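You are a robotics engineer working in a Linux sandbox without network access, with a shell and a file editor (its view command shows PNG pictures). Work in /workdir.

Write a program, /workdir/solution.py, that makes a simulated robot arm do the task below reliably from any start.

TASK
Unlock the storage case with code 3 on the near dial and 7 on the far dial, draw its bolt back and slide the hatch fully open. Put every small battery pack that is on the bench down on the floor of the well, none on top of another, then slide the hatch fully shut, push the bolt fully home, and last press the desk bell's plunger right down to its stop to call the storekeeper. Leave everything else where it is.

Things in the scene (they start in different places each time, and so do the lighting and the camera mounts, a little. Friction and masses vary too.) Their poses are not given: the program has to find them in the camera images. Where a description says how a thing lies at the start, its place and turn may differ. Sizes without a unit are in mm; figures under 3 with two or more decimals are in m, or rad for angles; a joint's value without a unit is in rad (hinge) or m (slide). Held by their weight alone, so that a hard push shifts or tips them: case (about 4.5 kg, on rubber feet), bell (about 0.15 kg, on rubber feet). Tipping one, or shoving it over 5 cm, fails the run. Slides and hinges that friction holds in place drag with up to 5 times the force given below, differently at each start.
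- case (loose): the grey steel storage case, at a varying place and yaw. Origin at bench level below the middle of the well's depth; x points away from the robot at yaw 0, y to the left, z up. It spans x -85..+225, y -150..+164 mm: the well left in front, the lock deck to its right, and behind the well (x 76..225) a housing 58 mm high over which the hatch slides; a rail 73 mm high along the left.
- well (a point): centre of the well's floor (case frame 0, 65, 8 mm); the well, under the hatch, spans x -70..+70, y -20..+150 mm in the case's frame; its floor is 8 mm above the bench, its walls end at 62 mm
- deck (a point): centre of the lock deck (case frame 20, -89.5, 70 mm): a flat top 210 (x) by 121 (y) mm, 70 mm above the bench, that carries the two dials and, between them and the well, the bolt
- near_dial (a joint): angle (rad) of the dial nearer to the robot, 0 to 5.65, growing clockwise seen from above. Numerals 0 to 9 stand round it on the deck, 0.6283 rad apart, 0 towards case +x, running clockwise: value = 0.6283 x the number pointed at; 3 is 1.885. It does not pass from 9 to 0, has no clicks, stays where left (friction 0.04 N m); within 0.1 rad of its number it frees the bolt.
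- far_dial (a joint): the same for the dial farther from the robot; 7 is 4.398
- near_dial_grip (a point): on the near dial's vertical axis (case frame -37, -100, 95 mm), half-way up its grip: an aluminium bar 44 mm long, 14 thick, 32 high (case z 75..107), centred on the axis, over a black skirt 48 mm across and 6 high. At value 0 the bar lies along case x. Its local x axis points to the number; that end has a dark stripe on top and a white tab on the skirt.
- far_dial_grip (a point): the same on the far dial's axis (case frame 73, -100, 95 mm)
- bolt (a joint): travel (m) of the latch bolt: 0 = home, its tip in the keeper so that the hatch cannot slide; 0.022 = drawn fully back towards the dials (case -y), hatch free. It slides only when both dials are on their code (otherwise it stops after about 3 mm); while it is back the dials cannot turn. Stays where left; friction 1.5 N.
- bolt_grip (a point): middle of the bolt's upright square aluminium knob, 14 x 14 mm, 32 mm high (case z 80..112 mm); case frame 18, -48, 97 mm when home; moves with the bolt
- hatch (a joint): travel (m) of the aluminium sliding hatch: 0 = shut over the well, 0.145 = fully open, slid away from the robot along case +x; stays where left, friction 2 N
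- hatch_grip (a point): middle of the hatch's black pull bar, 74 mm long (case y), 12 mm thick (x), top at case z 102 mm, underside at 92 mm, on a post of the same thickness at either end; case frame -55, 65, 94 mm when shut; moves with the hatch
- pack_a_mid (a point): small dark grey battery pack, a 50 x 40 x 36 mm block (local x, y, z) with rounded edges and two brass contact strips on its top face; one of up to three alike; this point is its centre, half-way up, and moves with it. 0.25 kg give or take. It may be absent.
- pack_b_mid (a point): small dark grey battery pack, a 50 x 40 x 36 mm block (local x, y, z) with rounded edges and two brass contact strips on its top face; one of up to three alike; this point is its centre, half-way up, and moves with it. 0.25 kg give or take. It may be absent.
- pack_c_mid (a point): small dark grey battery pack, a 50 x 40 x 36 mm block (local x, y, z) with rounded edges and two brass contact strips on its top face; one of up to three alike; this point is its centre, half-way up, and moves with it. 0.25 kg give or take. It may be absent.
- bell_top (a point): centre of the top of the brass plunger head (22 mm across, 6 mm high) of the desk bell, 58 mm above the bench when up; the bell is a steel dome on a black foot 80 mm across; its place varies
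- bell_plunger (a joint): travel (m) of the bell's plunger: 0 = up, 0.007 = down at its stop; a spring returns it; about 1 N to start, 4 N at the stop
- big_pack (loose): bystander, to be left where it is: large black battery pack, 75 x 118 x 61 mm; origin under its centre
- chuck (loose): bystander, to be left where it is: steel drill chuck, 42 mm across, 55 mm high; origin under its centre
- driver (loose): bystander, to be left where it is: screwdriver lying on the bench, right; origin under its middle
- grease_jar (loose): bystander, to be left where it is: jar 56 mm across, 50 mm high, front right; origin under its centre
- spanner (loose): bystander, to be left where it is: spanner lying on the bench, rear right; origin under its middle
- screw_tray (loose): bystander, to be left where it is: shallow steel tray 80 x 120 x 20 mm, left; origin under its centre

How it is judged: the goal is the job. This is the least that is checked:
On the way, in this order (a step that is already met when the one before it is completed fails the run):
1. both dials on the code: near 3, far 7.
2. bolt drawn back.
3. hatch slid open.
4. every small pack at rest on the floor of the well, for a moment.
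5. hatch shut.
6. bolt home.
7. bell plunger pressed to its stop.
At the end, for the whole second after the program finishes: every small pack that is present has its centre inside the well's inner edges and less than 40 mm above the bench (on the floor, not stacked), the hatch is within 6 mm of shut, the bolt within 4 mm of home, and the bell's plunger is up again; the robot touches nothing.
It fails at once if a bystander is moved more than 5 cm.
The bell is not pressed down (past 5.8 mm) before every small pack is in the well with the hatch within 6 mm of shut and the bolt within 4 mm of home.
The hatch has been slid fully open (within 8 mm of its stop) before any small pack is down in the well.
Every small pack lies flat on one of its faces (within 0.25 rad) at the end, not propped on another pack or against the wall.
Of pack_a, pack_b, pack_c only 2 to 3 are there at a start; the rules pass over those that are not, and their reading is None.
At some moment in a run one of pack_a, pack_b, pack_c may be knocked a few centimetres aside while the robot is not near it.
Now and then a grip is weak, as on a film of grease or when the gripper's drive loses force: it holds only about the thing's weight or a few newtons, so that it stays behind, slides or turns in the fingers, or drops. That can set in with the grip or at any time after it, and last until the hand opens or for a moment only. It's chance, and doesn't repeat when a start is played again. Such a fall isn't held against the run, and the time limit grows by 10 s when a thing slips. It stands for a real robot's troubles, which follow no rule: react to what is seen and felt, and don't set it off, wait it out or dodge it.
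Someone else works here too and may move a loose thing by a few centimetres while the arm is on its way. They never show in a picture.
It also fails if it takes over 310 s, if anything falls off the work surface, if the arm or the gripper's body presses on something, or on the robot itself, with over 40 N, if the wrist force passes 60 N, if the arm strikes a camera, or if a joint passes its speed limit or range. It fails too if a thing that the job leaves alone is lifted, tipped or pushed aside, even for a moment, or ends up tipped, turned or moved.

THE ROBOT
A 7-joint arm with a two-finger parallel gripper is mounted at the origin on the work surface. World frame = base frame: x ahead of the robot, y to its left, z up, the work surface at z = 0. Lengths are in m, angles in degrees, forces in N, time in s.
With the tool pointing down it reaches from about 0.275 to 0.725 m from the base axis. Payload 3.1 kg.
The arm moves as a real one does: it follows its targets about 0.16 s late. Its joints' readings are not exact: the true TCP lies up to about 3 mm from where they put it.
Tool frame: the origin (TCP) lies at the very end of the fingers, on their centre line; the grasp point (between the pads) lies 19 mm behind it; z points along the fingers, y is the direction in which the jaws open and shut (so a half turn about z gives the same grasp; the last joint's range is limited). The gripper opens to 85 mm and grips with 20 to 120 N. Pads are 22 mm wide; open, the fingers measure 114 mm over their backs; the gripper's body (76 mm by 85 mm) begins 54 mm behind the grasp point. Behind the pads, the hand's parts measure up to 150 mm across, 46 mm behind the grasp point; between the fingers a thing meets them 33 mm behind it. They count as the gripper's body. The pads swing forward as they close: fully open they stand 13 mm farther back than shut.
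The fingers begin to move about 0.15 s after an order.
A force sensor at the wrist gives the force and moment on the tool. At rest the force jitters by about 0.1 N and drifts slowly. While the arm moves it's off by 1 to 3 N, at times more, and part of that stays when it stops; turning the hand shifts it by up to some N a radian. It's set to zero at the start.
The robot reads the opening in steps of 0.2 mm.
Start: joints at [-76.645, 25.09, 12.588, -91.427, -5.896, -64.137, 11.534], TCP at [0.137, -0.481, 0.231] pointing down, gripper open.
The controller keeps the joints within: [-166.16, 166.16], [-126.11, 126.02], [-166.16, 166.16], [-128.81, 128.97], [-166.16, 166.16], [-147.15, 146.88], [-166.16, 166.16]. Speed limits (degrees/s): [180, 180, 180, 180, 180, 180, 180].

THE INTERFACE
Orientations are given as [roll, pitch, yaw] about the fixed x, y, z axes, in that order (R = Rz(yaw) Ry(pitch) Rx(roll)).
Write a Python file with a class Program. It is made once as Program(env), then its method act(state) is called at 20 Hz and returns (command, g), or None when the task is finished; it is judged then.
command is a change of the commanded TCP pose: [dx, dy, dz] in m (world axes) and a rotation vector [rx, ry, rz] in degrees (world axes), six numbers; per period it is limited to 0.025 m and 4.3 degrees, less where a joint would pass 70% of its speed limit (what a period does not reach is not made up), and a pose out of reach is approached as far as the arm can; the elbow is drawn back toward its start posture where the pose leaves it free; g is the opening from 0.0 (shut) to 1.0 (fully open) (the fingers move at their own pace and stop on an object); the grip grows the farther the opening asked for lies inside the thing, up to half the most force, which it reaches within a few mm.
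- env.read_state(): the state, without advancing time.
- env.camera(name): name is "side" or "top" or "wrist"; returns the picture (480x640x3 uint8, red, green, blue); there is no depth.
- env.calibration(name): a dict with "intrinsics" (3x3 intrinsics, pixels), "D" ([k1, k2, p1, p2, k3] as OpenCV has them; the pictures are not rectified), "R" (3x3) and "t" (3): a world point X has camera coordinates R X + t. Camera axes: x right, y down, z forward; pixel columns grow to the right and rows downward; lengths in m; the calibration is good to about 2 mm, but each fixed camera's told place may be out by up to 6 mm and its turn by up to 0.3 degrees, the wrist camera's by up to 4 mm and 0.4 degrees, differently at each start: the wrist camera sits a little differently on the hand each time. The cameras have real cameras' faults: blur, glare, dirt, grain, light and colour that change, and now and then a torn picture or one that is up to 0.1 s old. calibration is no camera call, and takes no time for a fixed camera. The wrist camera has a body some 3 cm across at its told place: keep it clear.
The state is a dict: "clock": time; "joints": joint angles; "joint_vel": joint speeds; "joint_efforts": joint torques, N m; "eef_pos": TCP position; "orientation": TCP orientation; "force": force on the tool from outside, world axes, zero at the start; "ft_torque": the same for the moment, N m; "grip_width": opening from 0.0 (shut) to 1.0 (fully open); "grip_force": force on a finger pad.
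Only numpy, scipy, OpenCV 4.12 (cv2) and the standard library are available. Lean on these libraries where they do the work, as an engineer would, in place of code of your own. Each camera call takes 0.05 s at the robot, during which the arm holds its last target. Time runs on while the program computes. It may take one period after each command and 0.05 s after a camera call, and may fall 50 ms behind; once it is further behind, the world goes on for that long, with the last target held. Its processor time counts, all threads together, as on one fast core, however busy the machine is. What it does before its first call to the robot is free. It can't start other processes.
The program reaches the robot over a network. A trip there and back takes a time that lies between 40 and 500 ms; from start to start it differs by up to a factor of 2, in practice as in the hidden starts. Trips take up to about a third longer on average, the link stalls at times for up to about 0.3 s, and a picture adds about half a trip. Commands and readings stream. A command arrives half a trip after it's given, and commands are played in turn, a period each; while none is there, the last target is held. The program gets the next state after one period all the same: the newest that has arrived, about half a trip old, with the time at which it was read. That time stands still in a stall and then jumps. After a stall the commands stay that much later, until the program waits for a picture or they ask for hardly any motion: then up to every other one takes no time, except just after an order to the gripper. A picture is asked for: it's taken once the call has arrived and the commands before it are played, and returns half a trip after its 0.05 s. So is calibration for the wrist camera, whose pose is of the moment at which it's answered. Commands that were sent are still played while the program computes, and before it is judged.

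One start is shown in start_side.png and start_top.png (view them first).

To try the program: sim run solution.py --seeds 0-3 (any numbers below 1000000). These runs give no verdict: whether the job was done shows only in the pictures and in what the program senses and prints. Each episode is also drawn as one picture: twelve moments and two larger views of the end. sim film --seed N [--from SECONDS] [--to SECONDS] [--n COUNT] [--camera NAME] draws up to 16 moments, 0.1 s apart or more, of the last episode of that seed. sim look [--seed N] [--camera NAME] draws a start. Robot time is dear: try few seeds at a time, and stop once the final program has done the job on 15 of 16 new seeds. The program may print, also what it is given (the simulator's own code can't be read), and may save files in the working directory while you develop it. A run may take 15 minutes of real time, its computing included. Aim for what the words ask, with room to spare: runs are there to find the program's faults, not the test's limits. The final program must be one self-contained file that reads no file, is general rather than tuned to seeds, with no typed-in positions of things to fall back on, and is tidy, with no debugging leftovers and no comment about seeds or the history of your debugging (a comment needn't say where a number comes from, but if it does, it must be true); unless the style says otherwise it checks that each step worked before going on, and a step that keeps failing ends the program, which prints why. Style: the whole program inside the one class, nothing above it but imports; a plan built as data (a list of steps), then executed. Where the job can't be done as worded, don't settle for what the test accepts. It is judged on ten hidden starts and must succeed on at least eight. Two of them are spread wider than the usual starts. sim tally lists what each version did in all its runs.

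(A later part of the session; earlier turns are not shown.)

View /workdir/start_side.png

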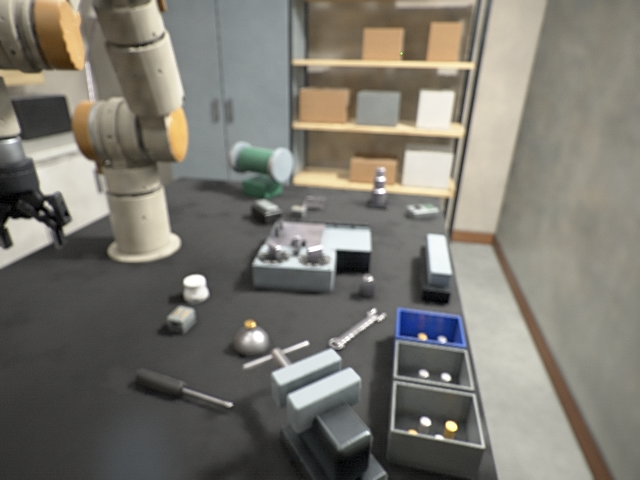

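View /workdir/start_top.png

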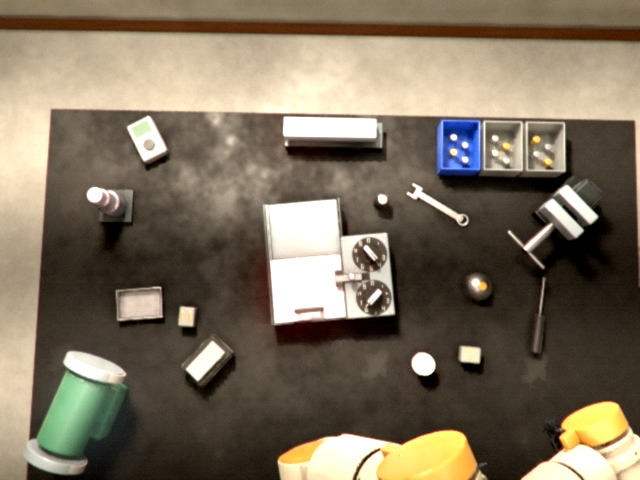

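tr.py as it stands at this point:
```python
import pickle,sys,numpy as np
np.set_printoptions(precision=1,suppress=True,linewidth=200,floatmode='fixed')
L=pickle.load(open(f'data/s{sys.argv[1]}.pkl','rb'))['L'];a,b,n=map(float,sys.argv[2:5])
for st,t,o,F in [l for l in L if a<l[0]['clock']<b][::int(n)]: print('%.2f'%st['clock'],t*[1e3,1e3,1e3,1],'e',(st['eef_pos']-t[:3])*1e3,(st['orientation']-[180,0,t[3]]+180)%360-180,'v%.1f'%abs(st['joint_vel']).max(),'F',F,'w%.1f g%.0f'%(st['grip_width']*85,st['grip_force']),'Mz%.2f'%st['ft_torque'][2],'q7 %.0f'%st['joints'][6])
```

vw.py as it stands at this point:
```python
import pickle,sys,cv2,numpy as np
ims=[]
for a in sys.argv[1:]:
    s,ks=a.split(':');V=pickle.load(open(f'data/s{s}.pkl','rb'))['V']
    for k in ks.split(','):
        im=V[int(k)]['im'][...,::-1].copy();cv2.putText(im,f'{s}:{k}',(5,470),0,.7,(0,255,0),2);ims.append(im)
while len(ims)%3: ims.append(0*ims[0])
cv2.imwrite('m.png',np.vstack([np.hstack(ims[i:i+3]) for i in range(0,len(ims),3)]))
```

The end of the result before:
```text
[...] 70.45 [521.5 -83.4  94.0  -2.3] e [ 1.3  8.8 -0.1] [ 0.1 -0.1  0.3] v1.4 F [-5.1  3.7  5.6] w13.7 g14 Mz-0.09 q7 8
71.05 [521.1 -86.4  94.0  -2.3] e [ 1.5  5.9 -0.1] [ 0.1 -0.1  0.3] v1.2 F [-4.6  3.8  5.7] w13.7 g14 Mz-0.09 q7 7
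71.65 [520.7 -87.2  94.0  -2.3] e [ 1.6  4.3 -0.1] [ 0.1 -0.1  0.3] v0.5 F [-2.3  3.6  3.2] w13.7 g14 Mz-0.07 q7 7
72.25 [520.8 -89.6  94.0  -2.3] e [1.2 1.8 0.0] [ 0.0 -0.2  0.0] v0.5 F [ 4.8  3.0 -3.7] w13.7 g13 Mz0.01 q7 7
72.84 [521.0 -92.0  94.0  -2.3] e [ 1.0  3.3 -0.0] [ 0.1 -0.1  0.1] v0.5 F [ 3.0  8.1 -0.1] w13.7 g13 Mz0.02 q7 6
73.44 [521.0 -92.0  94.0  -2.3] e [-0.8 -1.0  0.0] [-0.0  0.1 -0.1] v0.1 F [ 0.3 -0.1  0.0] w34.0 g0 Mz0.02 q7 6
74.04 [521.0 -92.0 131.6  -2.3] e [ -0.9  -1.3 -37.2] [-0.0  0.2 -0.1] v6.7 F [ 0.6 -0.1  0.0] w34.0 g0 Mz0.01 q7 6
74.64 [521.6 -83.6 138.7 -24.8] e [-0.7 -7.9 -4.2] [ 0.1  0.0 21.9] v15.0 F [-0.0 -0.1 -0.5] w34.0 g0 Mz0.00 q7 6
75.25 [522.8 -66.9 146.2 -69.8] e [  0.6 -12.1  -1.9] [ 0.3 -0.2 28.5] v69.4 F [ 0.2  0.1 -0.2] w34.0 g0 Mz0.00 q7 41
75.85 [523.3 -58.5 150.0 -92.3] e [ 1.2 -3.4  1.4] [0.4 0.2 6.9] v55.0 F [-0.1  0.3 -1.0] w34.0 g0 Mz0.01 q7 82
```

```bash
cd /workdir; python3 tr.py 24 27.6 32 3;echo; python3 tr.py 25 46 51 4; echo; python3 tr.py 25 57.5 60 3; echo; python3 tr.py 25 194.5 204 7; python3 vw.py 3:16,29,28 25:10,12,13
```

View /workdir/m.png

```text
27.64 [ 509.6 -161.1   85.0  -25.8] e [-0.9 -0.2 -0.4] [-0.1  0.1  0.1] v1.0 F [0.0 0.0 0.1] w32.1 g0 Mz0.02 q7 23
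27.79 [ 509.6 -161.1   85.0  -25.8] e [-0.6  1.0 -0.4] [0.0 0.1 0.1] v1.2 F [1.2 1.9 2.0] w17.7 g1 Mz0.05 q7 23
27.94 [ 509.6 -161.1   85.0  -25.8] e [ 0.2  2.3 -0.3] [0.1 0.1 0.2] v0.4 F [1.2 7.1 3.1] w13.7 g16 Mz0.17 q7 23
28.09 [ 509.6 -161.1   85.0  -25.8] e [ 0.2  2.3 -0.3] [0.1 0.1 0.2] v0.3 F [1.7 7.6 2.3] w13.7 g16 Mz0.14 q7 23
28.23 [ 509.6 -161.0   85.0  -24.6] e [ 0.1  2.2 -0.3] [ 0.1  0.1 -1.1] v0.3 F [1.8 7.5 0.9] w13.7 g16 Mz0.16 q7 23
28.39 [ 509.6 -160.8   85.0  -19.2] e [ 0.1  2.0 -0.4] [ 0.1  0.1 -6.5] v0.3 F [1.0 7.7 4.6] w13.7 g16 Mz0.14 q7 23
28.53 [ 509.7 -160.7   85.0  -12.5] e [ 0.1  1.9 -0.4] [  0.1   0.1 -13.0] v4.6 F [1.3 7.9 4.5] w13.7 g16 Mz0.01 q7 22
28.68 [ 509.6 -160.6   85.0   -5.8] e [ 0.3  2.0 -0.4] [  0.1   0.1 -17.1] v25.6 F [-3.9  3.5 10.6] w13.7 g16 Mz-0.13 q7 20
28.84 [ 509.5 -160.5   85.0    0.9] e [ 0.7  2.2 -0.8] [  0.0   0.2 -17.7] v35.7 F [-7.3  6.9 32.0] w13.7 g20 Mz-0.14 q7 15
28.98 [ 509.4 -160.4   85.0    7.6] e [ 0.9  2.4 -0.8] [  0.1   0.2 -18.2] v37.5 F [-5.8  6.7 29.4] w13.7 g19 Mz-0.15 q7 10
29.14 [ 509.3 -160.2   85.0   14.2] e [ 1.0  2.7 -0.8] [  0.1   0.2 -17.8] v38.2 F [-5.5  7.5 29.6] w13.7 g19 Mz-0.13 q7 4
29.29 [ 509.2 -160.1   85.0   20.9] e [ 1.1  2.9 -0.8] [  0.2   0.1 -17.8] v38.5 F [-5.0  8.3 30.0] w13.7 g19 Mz-0.13 q7 -2
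29.43 [ 509.1 -159.9   85.0   27.6] e [ 1.2  3.1 -0.9] [  0.2   0.1 -18.2] v38.7 F [-5.0  9.3 30.5] w13.7 g19 Mz-0.12 q7 -7
29.58 [ 509.0 -159.7   85.0   34.3] e [ 1.2  3.3 -0.9] [  0.2   0.1 -18.2] v39.1 F [-5.4 10.3 30.7] w13.7 g19 Mz-0.11 q7 -13
29.74 [ 508.9 -159.5   85.0   41.0] e [ 1.1  3.5 -0.9] [  0.3   0.1 -17.9] v39.4 F [-6.2 11.5 31.9] w13.7 g20 Mz-0.12 q7 -19
29.88 [ 508.8 -159.3   85.0   47.7] e [ 1.1  3.7 -0.9] [  0.3   0.0 -18.2] v39.6 F [-6.5 11.9 32.6] w13.7 g20 Mz-0.13 q7 -25
30.04 [ 508.7 -159.1   85.0   54.3] e [ 1.0  3.8 -0.9] [  0.3   0.0 -17.9] v39.9 F [-6.9 12.5 34.5] w13.7 g20 Mz-0.11 q7 -31
30.18 [ 508.5 -158.9   85.0   61.0] e [ 0.9  3.9 -0.9] [  0.3  -0.0 -18.2] v40.1 F [-8.3 12.7 35.7] w13.7 g20 Mz-0.10 q7 -37
30.33 [ 508.4 -158.6   85.0   67.6] e [ 0.8  3.9 -1.0] [  0.3  -0.0 -18.2] v40.3 F [-8.9 13.8 36.4] w13.7 g20 Mz-0.11 q7 -43
30.49 [ 508.2 -158.4   85.0   71.7] e [ 0.7  3.9 -1.0] [  0.3  -0.1 -15.2] v40.5 F [-10.3  14.2  38.0] w13.7 g20 Mz-0.12 q7 -49
30.64 [ 508.0 -158.1   85.0   72.2] e [ 0.5  3.9 -1.0] [ 0.3 -0.1 -9.0] v40.2 F [-11.4  14.4  38.6] w13.7 g21 Mz-0.10 q7 -56
30.78 [ 507.8 -157.9   85.0   72.2] e [ 0.4  3.7 -1.0] [ 0.3 -0.1 -3.5] v29.0 F [-11.9  14.0  39.1] w13.7 g21 Mz-0.07 q7 -61
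30.94 [ 507.7 -157.7   85.0   72.2] e [ 0.4  3.5 -1.1] [ 0.3 -0.2 -0.6] v10.1 F [-9.7 15.6 32.6] w13.7 g20 Mz-0.07 q7 -64
31.09 [ 507.7 -157.7   85.0   72.2] e [ 0.1  3.2 -1.3] [ 0.2 -0.2 -0.0] v5.7 F [-2.0 15.8 23.6] w13.7 g19 Mz-0.04 q7 -65
31.23 [ 507.7 -157.7   85.0   72.2] e [ 0.0  3.3 -1.1] [ 0.1 -0.2  0.0] v5.6 F [ 0.6 13.0  7.2] w13.7 g16 Mz-0.04 q7 -65
31.39 [ 507.7 -157.7   85.0   72.2] e [-1.1 -1.2 -0.1] [ 0.0  0.1 -0.0] v5.9 F [-0.0 -0.7  0.2] w26.9 g0 Mz0.11 q7 -66
31.54 [ 507.7 -157.7   85.0   72.2] e [-0.7 -0.4 -0.1] [ 0.1  0.0 -0.0] v4.4 F [-0.2  0.5 -0.2] w36.1 g0 Mz0.11 q7 -66
31.69 [ 507.7 -157.7   85.2   72.2] e [-0.5 -0.1 -0.3] [ 0.1  0.0 -0.0] v4.6 F [-0.0  0.3 -0.1] w36.1 g0 Mz0.13 q7 -67
31.84 [ 507.7 -157.7   91.7   72.2] e [-0.1 -0.0 -6.7] [ 0.0  0.0 -0.0] v4.2 F [ 0.1  0.2 -0.1] w36.1 g0 Mz0.12 q7 -67
31.99 [ 507.7 -157.7  107.2   72.2] e [ -0.1   0.0 -22.3] [0.0 0.0 0.0] v4.0 F [ 0.2  0.2 -0.0] w36.1 g0 Mz0.12 q7 -68

46.01 [ 576.1 -120.6   85.0   42.2] e [-0.1  0.1 -0.4] [ 0.0  0.0 -0.0] v0.5 F [-0.1 -0.1  0.0] w38.0 g0 Mz0.02 q7 -40
46.21 [ 576.1 -120.6   85.0   42.2] e [-0.3  0.1 -0.6] [ 0.1  0.0 -0.0] v0.5 F [ 0.0 -0.1  0.1] w38.0 g0 Mz0.02 q7 -40
46.40 [ 576.1 -120.6   85.0   42.2] e [-0.4  0.1 -0.9] [ 0.1  0.0 -0.0] v0.5 F [-0.1  0.1  0.0] w19.6 g0 Mz0.03 q7 -40
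46.61 [ 576.1 -120.6   85.0   42.2] e [-0.2 -0.2 -0.9] [0.0 0.0 0.0] v0.3 F [ 0.9 -0.4  0.7] w13.7 g15 Mz0.03 q7 -40
46.81 [ 576.1 -120.6   85.0   42.2] e [-0.2 -0.2 -1.0] [0.1 0.0 0.0] v0.3 F [ 0.6 -1.2  3.8] w13.7 g16 Mz0.04 q7 -39
47.00 [ 576.1 -120.7   85.0   39.5] e [-0.2 -0.1 -0.9] [0.0 0.0 2.7] v0.5 F [ 1.8 -2.3 -1.3] w13.7 g15 Mz0.04 q7 -39
47.21 [ 576.2 -120.7   85.0   31.0] e [-0.3  0.0 -0.8] [ 0.0  0.0 10.9] v7.6 F [ 2.9 -3.3 -6.7] w13.7 g15 Mz0.13 q7 -39
47.41 [ 576.3 -120.7   85.0   22.0] e [-0.7  0.0 -0.6] [ 0.1 -0.1 15.1] v32.3 F [ 10.0   0.9 -22.3] w13.7 g14 Mz0.15 q7 -35
47.60 [ 576.5 -120.7   85.0   13.1] e [-1.2 -0.4  0.6] [ 0.0 -0.2 15.9] v38.4 F [  3.2   1.9 -20.0] w13.7 g14 Mz0.13 q7 -28
47.81 [ 576.5 -120.7   85.0    4.1] e [-1.1 -0.4  0.5] [ 0.1 -0.2 15.6] v39.4 F [  0.0   2.3 -15.1] w13.7 g15 Mz0.15 q7 -20
48.01 [ 576.5 -120.6   85.0   -4.9] e [-1.1 -0.3  0.5] [ 0.1 -0.1 15.6] v39.9 F [ -0.7   2.7 -13.5] w13.7 g15 Mz0.15 q7 -12
48.20 [ 576.5 -120.5   85.0  -13.8] e [-1.1 -0.3  0.5] [ 0.1 -0.1 16.0] v40.3 F [ -0.6   2.6 -12.8] w13.7 g15 Mz0.17 q7 -4
48.40 [ 576.4 -120.5   85.0  -22.8] e [-1.1 -0.2  0.5] [ 0.2 -0.1 16.0] v40.6 F [ -1.0   2.2 -12.2] w13.7 g15 Mz0.16 q7 4
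48.60 [ 576.4 -120.4   85.0  -31.7] e [-1.0 -0.2  0.6] [ 0.2 -0.1 16.0] v41.0 F [ -1.0   2.8 -11.7] w13.7 g15 Mz0.16 q7 12
48.80 [ 576.4 -120.3   85.0  -40.7] e [-1.0 -0.1  0.6] [ 0.2 -0.0 16.0] v41.3 F [ -0.4   3.0 -11.3] w13.7 g15 Mz0.16 q7 20
49.01 [ 576.4 -120.3   85.0  -49.7] e [-0.9 -0.1  0.6] [ 0.2 -0.0 15.6] v41.6 F [ -0.8   3.8 -10.5] w13.7 g15 Mz0.15 q7 29
49.21 [ 576.4 -120.2   85.0  -58.6] e [-0.8 -0.1  0.6] [ 0.2  0.0 15.6] v41.9 F [ -0.8   2.9 -10.1] w13.7 g15 Mz0.16 q7 37
49.40 [ 576.4 -120.1   85.0  -67.6] e [-0.7 -0.1  0.6] [ 0.2  0.1 16.0] v42.0 F [ -0.7   2.6 -10.3] w13.7 g15 Mz0.15 q7 45
49.60 [ 576.4 -120.0   85.0  -73.9] e [-0.6 -0.1  0.6] [ 0.2  0.1 13.3] v42.2 F [ 0.1  2.7 -9.9] w13.7 g15 Mz0.14 q7 54
49.81 [ 576.4 -120.0   85.0  -74.3] e [-0.5 -0.1  0.6] [0.2 0.1 4.8] v35.3 F [ 0.2  2.8 -9.8] w13.7 g15 Mz0.14 q7 62
50.01 [ 576.4 -119.9   85.0  -74.3] e [-0.5 -0.1  0.6] [0.2 0.1 0.4] v10.2 F [-0.6  0.7 -8.9] w13.7 g16 Mz0.13 q7 67
50.21 [ 576.4 -119.9   85.0  -74.3] e [-0.3 -0.1  0.3] [-0.1 -0.1  0.1] v5.2 F [-8.7 -0.3 15.3] w13.7 g19 Mz0.12 q7 68
50.41 [ 576.4 -119.9   85.0  -74.3] e [-0.0  1.7 -0.8] [-0.1  0.1  0.1] v5.2 F [0.2 0.4 0.1] w34.2 g0 Mz0.00 q7 69
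50.60 [ 576.4 -119.9   85.0  -74.3] e [-0.1  0.3 -0.2] [-0.1  0.0  0.0] v4.9 F [0.1 0.1 0.0] w36.1 g0 Mz-0.00 q7 69
50.80 [ 576.4 -119.9   91.7  -74.3] e [-0.1  0.0 -6.7] [-0.0  0.0 -0.0] v4.5 F [ 0.1 -0.1 -0.1] w36.1 g0 Mz0.01 q7 70

57.54 [ 575.6 -120.8   85.0  -71.2] e [-0.2  0.1 -0.6] [-0.0  0.0 -0.0] v0.5 F [0.3 0.5 0.1] w16.0 g0 Mz-0.03 q7 74
57.69 [ 575.6 -120.8   85.0  -71.2] e [ 0.4  0.3 -0.5] [ 0.0  0.0 -0.0] v0.2 F [1.2 0.8 1.7] w13.7 g21 Mz-0.15 q7 74
57.83 [ 575.6 -120.8   85.0  -71.2] e [ 0.3  0.2 -0.5] [ 0.0  0.0 -0.0] v0.3 F [1.5 1.1 3.8] w13.7 g21 Mz-0.13 q7 74
57.98 [ 575.6 -120.8   85.0  -72.0] e [ 0.3  0.2 -0.6] [0.0 0.0 0.8] v0.2 F [1.7 1.4 5.1] w13.7 g21 Mz-0.14 q7 74
58.13 [ 575.6 -120.8   85.0  -73.9] e [ 0.3  0.2 -0.6] [0.0 0.0 2.7] v0.5 F [1.6 1.9 6.3] w13.7 g21 Mz-0.14 q7 74
58.29 [ 575.7 -120.8   85.0  -74.2] e [ 0.2  0.2 -0.6] [0.0 0.0 2.5] v9.9 F [1.8 1.8 6.0] w13.7 g19 Mz-0.07 q7 75
58.43 [ 575.7 -120.7   85.0  -74.2] e [ 0.1  0.1 -0.6] [0.0 0.0 1.3] v7.8 F [3.1 5.3 5.7] w13.7 g16 Mz0.14 q7 76
58.58 [ 575.7 -120.7   85.0  -74.2] e [ 0.1  0.0 -0.6] [0.1 0.1 0.4] v2.1 F [5.2 6.3 4.3] w13.7 g16 Mz0.14 q7 77
58.74 [ 575.7 -120.7   85.0  -74.2] e [ 0.1  0.0 -0.6] [0.1 0.1 0.2] v0.6 F [5.2 6.7 4.8] w13.7 g16 Mz0.14 q7 77
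58.88 [ 575.7 -120.7   85.0  -74.2] e [-1.6 -1.9 -1.2] [-0.1  0.0  0.0] v1.0 F [ 0.8 -1.3 -0.3] w25.7 g0 Mz-0.00 q7 77
59.04 [ 575.7 -120.7   85.0  -74.2] e [-1.8 -1.7 -1.1] [-0.2  0.0 -0.0] v0.9 F [-0.3 -0.2 -0.6] w36.1 g0 Mz0.00 q7 77
59.19 [ 575.7 -120.7   85.0  -74.2] e [-0.9 -1.4 -0.7] [-0.1 -0.0 -0.0] v0.7 F [-0.1 -0.0 -0.1] w36.1 g0 Mz0.03 q7 77
59.34 [ 575.7 -120.7   88.2  -74.2] e [-0.4 -0.7 -3.6] [-0.0 -0.0 -0.0] v0.3 F [ 0.3  0.3 -0.1] w36.1 g0 Mz-0.00 q7 77
59.48 [ 575.7 -120.7  101.7  -74.2] e [ -0.3  -0.7 -17.1] [-0.0 -0.0 -0.0] v0.2 F [ 0.2 -0.0 -0.0] w36.1 g0 Mz-0.01 q7 77
59.63 [ 575.7 -120.7  118.3  -74.2] e [ -1.0  -0.7 -33.4] [-0.1 -0.0 -0.0] v5.2 F [ 0.4 -0.3 -0.8] w36.1 g0 Mz-0.01 q7 77
59.78 [ 575.7 -120.7  131.8  -74.2] e [ -0.8   1.1 -36.7] [-0.2  0.0 -0.0] v11.4 F [ 0.4  0.3 -0.7] w36.1 g0 Mz0.01 q7 77
59.94 [ 575.7 -120.7  135.0  -74.2] e [  1.0   2.7 -21.2] [ 0.1 -0.0  0.2] v13.5 F [0.5 0.4 0.0] w36.1 g0 Mz0.00 q7 77

194.55 [600.4  43.6  84.0 -92.3] e [-0.1 -0.2  0.0] [ 0.0 -0.0 -0.0] v0.1 F [-0.0  0.1 -0.1] w14.2 g0 Mz-0.01 q7 112
194.89 [600.4  43.6  84.0 -92.3] e [-0.2 -0.2  0.0] [-0.0 -0.0 -0.0] v0.1 F [-1.3  0.1  2.0] w11.6 g14 Mz-0.02 q7 112
195.25 [598.4  43.7  84.0 -92.3] e [ 1.7 -0.3  0.0] [-0.0 -0.0 -0.0] v0.2 F [-1.9  0.9  2.2] w11.6 g14 Mz-0.01 q7 112
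195.60 [595.0  43.8  84.0 -92.3] e [ 5.1 -0.5 -0.3] [ 0.1 -0.0  0.1] v1.4 F [-1.0  0.6 23.5] w11.6 g17 Mz-0.04 q7 112
195.94 [591.6  44.0  84.0 -92.3] e [ 7.2 -0.6 -0.4] [ 0.3 -0.1  0.2] v2.2 F [ 2.0  0.8 26.2] w11.6 g17 Mz-0.08 q7 112
196.30 [588.2  44.2  84.0 -92.3] e [ 7.3 -0.6 -0.3] [ 0.4 -0.1  0.2] v2.2 F [ 2.0  1.1 25.5] w11.6 g17 Mz-0.12 q7 112
196.65 [584.8  44.4  84.0 -92.3] e [ 7.3 -0.7 -0.3] [ 0.4 -0.1  0.2] v2.1 F [ 2.1  1.1 25.4] w11.6 g17 Mz-0.10 q7 112
196.99 [581.4  44.6  84.0 -92.3] e [ 7.4 -0.7 -0.3] [ 0.4 -0.1  0.2] v2.1 F [ 2.3  0.8 25.5] w11.6 g17 Mz-0.09 q7 112
197.21 [580.4  44.6  84.0 -92.3] e [ 6.3 -0.7 -0.3] [ 0.4 -0.1  0.2] v2.2 F [ 2.2  0.6 25.5] w11.6 g17 Mz-0.12 q7 112
197.70 [580.3  44.7  84.0 -92.3] e [ 4.1 -0.6 -0.3] [ 0.3 -0.1  0.2] v0.3 F [ 2.1  0.7 24.9] w11.6 g17 Mz-0.10 q7 112
198.05 [568.0  45.2  84.0 -92.3] e [16.1 -1.2 -0.3] [ 0.4 -0.1  0.2] v1.9 F [ 2.3  0.4 25.9] w11.6 g17 Mz-0.09 q7 112
198.39 [550.7  45.9  84.0 -92.3] e [21.7 -1.4 -0.3] [ 0.4 -0.1  0.2] v10.1 F [ 2.1  0.6 24.5] w11.6 g17 Mz-0.10 q7 112
198.75 [533.4  46.6  84.0 -92.3] e [21.3 -1.3 -0.3] [ 0.3 -0.1  0.2] v10.0 F [ 2.5 -0.0 23.9] w11.6 g17 Mz-0.11 q7 112
199.09 [516.0  47.3  84.0 -92.3] e [21.7 -1.3 -0.2] [ 0.3 -0.1  0.2] v9.6 F [ 2.3 -0.4 23.1] w11.6 g17 Mz-0.10 q7 112
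199.44 [498.7  48.0  84.0 -92.3] e [21.6 -1.3 -0.2] [ 0.3 -0.1  0.2] v9.2 F [ 2.3 -0.8 22.3] w11.6 g17 Mz-0.07 q7 112
199.80 [481.4  48.6  84.0 -92.3] e [21.2 -1.2 -0.2] [ 0.3 -0.1  0.1] v9.0 F [ 2.6 -1.1 21.7] w11.6 g16 Mz-0.08 q7 112
200.15 [464.0  49.3  84.0 -92.3] e [21.2 -1.1 -0.2] [ 0.3 -0.1  0.1] v8.7 F [ 2.2 -1.2 21.0] w11.6 g16 Mz-0.08 q7 112
200.50 [456.6  49.5  84.0 -92.3] e [11.3 -0.7 -0.1] [ 0.3 -0.1  0.2] v8.1 F [ 2.3 -1.0 20.2] w11.6 g16 Mz-0.10 q7 112
200.85 [456.6  49.5  84.0 -92.3] e [ 3.7 -0.3 -0.1] [ 0.3 -0.1  0.2] v0.6 F [ 2.0 -1.4 19.4] w11.6 g16 Mz-0.09 q7 112
201.20 [455.8  49.5  84.0 -92.3] e [ 3.9 -0.3 -0.1] [ 0.3 -0.1  0.2] v0.5 F [ 2.0 -0.9 17.6] w11.6 g16 Mz-0.10 q7 111
201.54 [454.4  49.5  84.0 -92.3] e [ 4.8 -0.2 -0.1] [ 0.3 -0.1  0.2] v0.6 F [ 1.8 -1.3 15.9] w11.6 g16 Mz-0.09 q7 111
201.90 [453.0  49.5  84.0 -92.3] e [ 5.3 -0.2 -0.2] [ 0.3 -0.1  0.2] v0.5 F [ 2.1 -0.9 22.6] w11.6 g17 Mz-0.09 q7 111
202.25 [451.7  49.5  84.0 -92.3] e [ 5.2 -0.2 -0.1] [ 0.3 -0.1  0.2] v0.5 F [ 2.2 -0.5 20.3] w11.6 g16 Mz-0.09 q7 111
202.60 [450.3  49.6  84.0 -92.3] e [ 5.2 -0.2 -0.1] [ 0.3 -0.1  0.2] v0.5 F [ 2.0 -0.8 20.3] w11.6 g16 Mz-0.09 q7 111
202.94 [448.9  49.6  84.0 -92.3] e [ 6.3 -0.1 -0.1] [ 0.4 -0.1  0.2] v0.8 F [ 6.1 -1.8 15.3] w11.6 g16 Mz-0.11 q7 111
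203.30 [448.7  49.6  84.0 -92.3] e [ 6.5 -0.1 -0.0] [ 0.6 -0.0  0.2] v0.6 F [10.9 -3.4  9.5] w11.6 g15 Mz-0.09 q7 111
203.64 [448.7  49.6  84.0 -92.3] e [ 1.2  0.4 -1.1] [0.1 0.0 0.1] v0.8 F [-0.0 -0.0  0.0] w32.1 g0 Mz-0.01 q7 111
```

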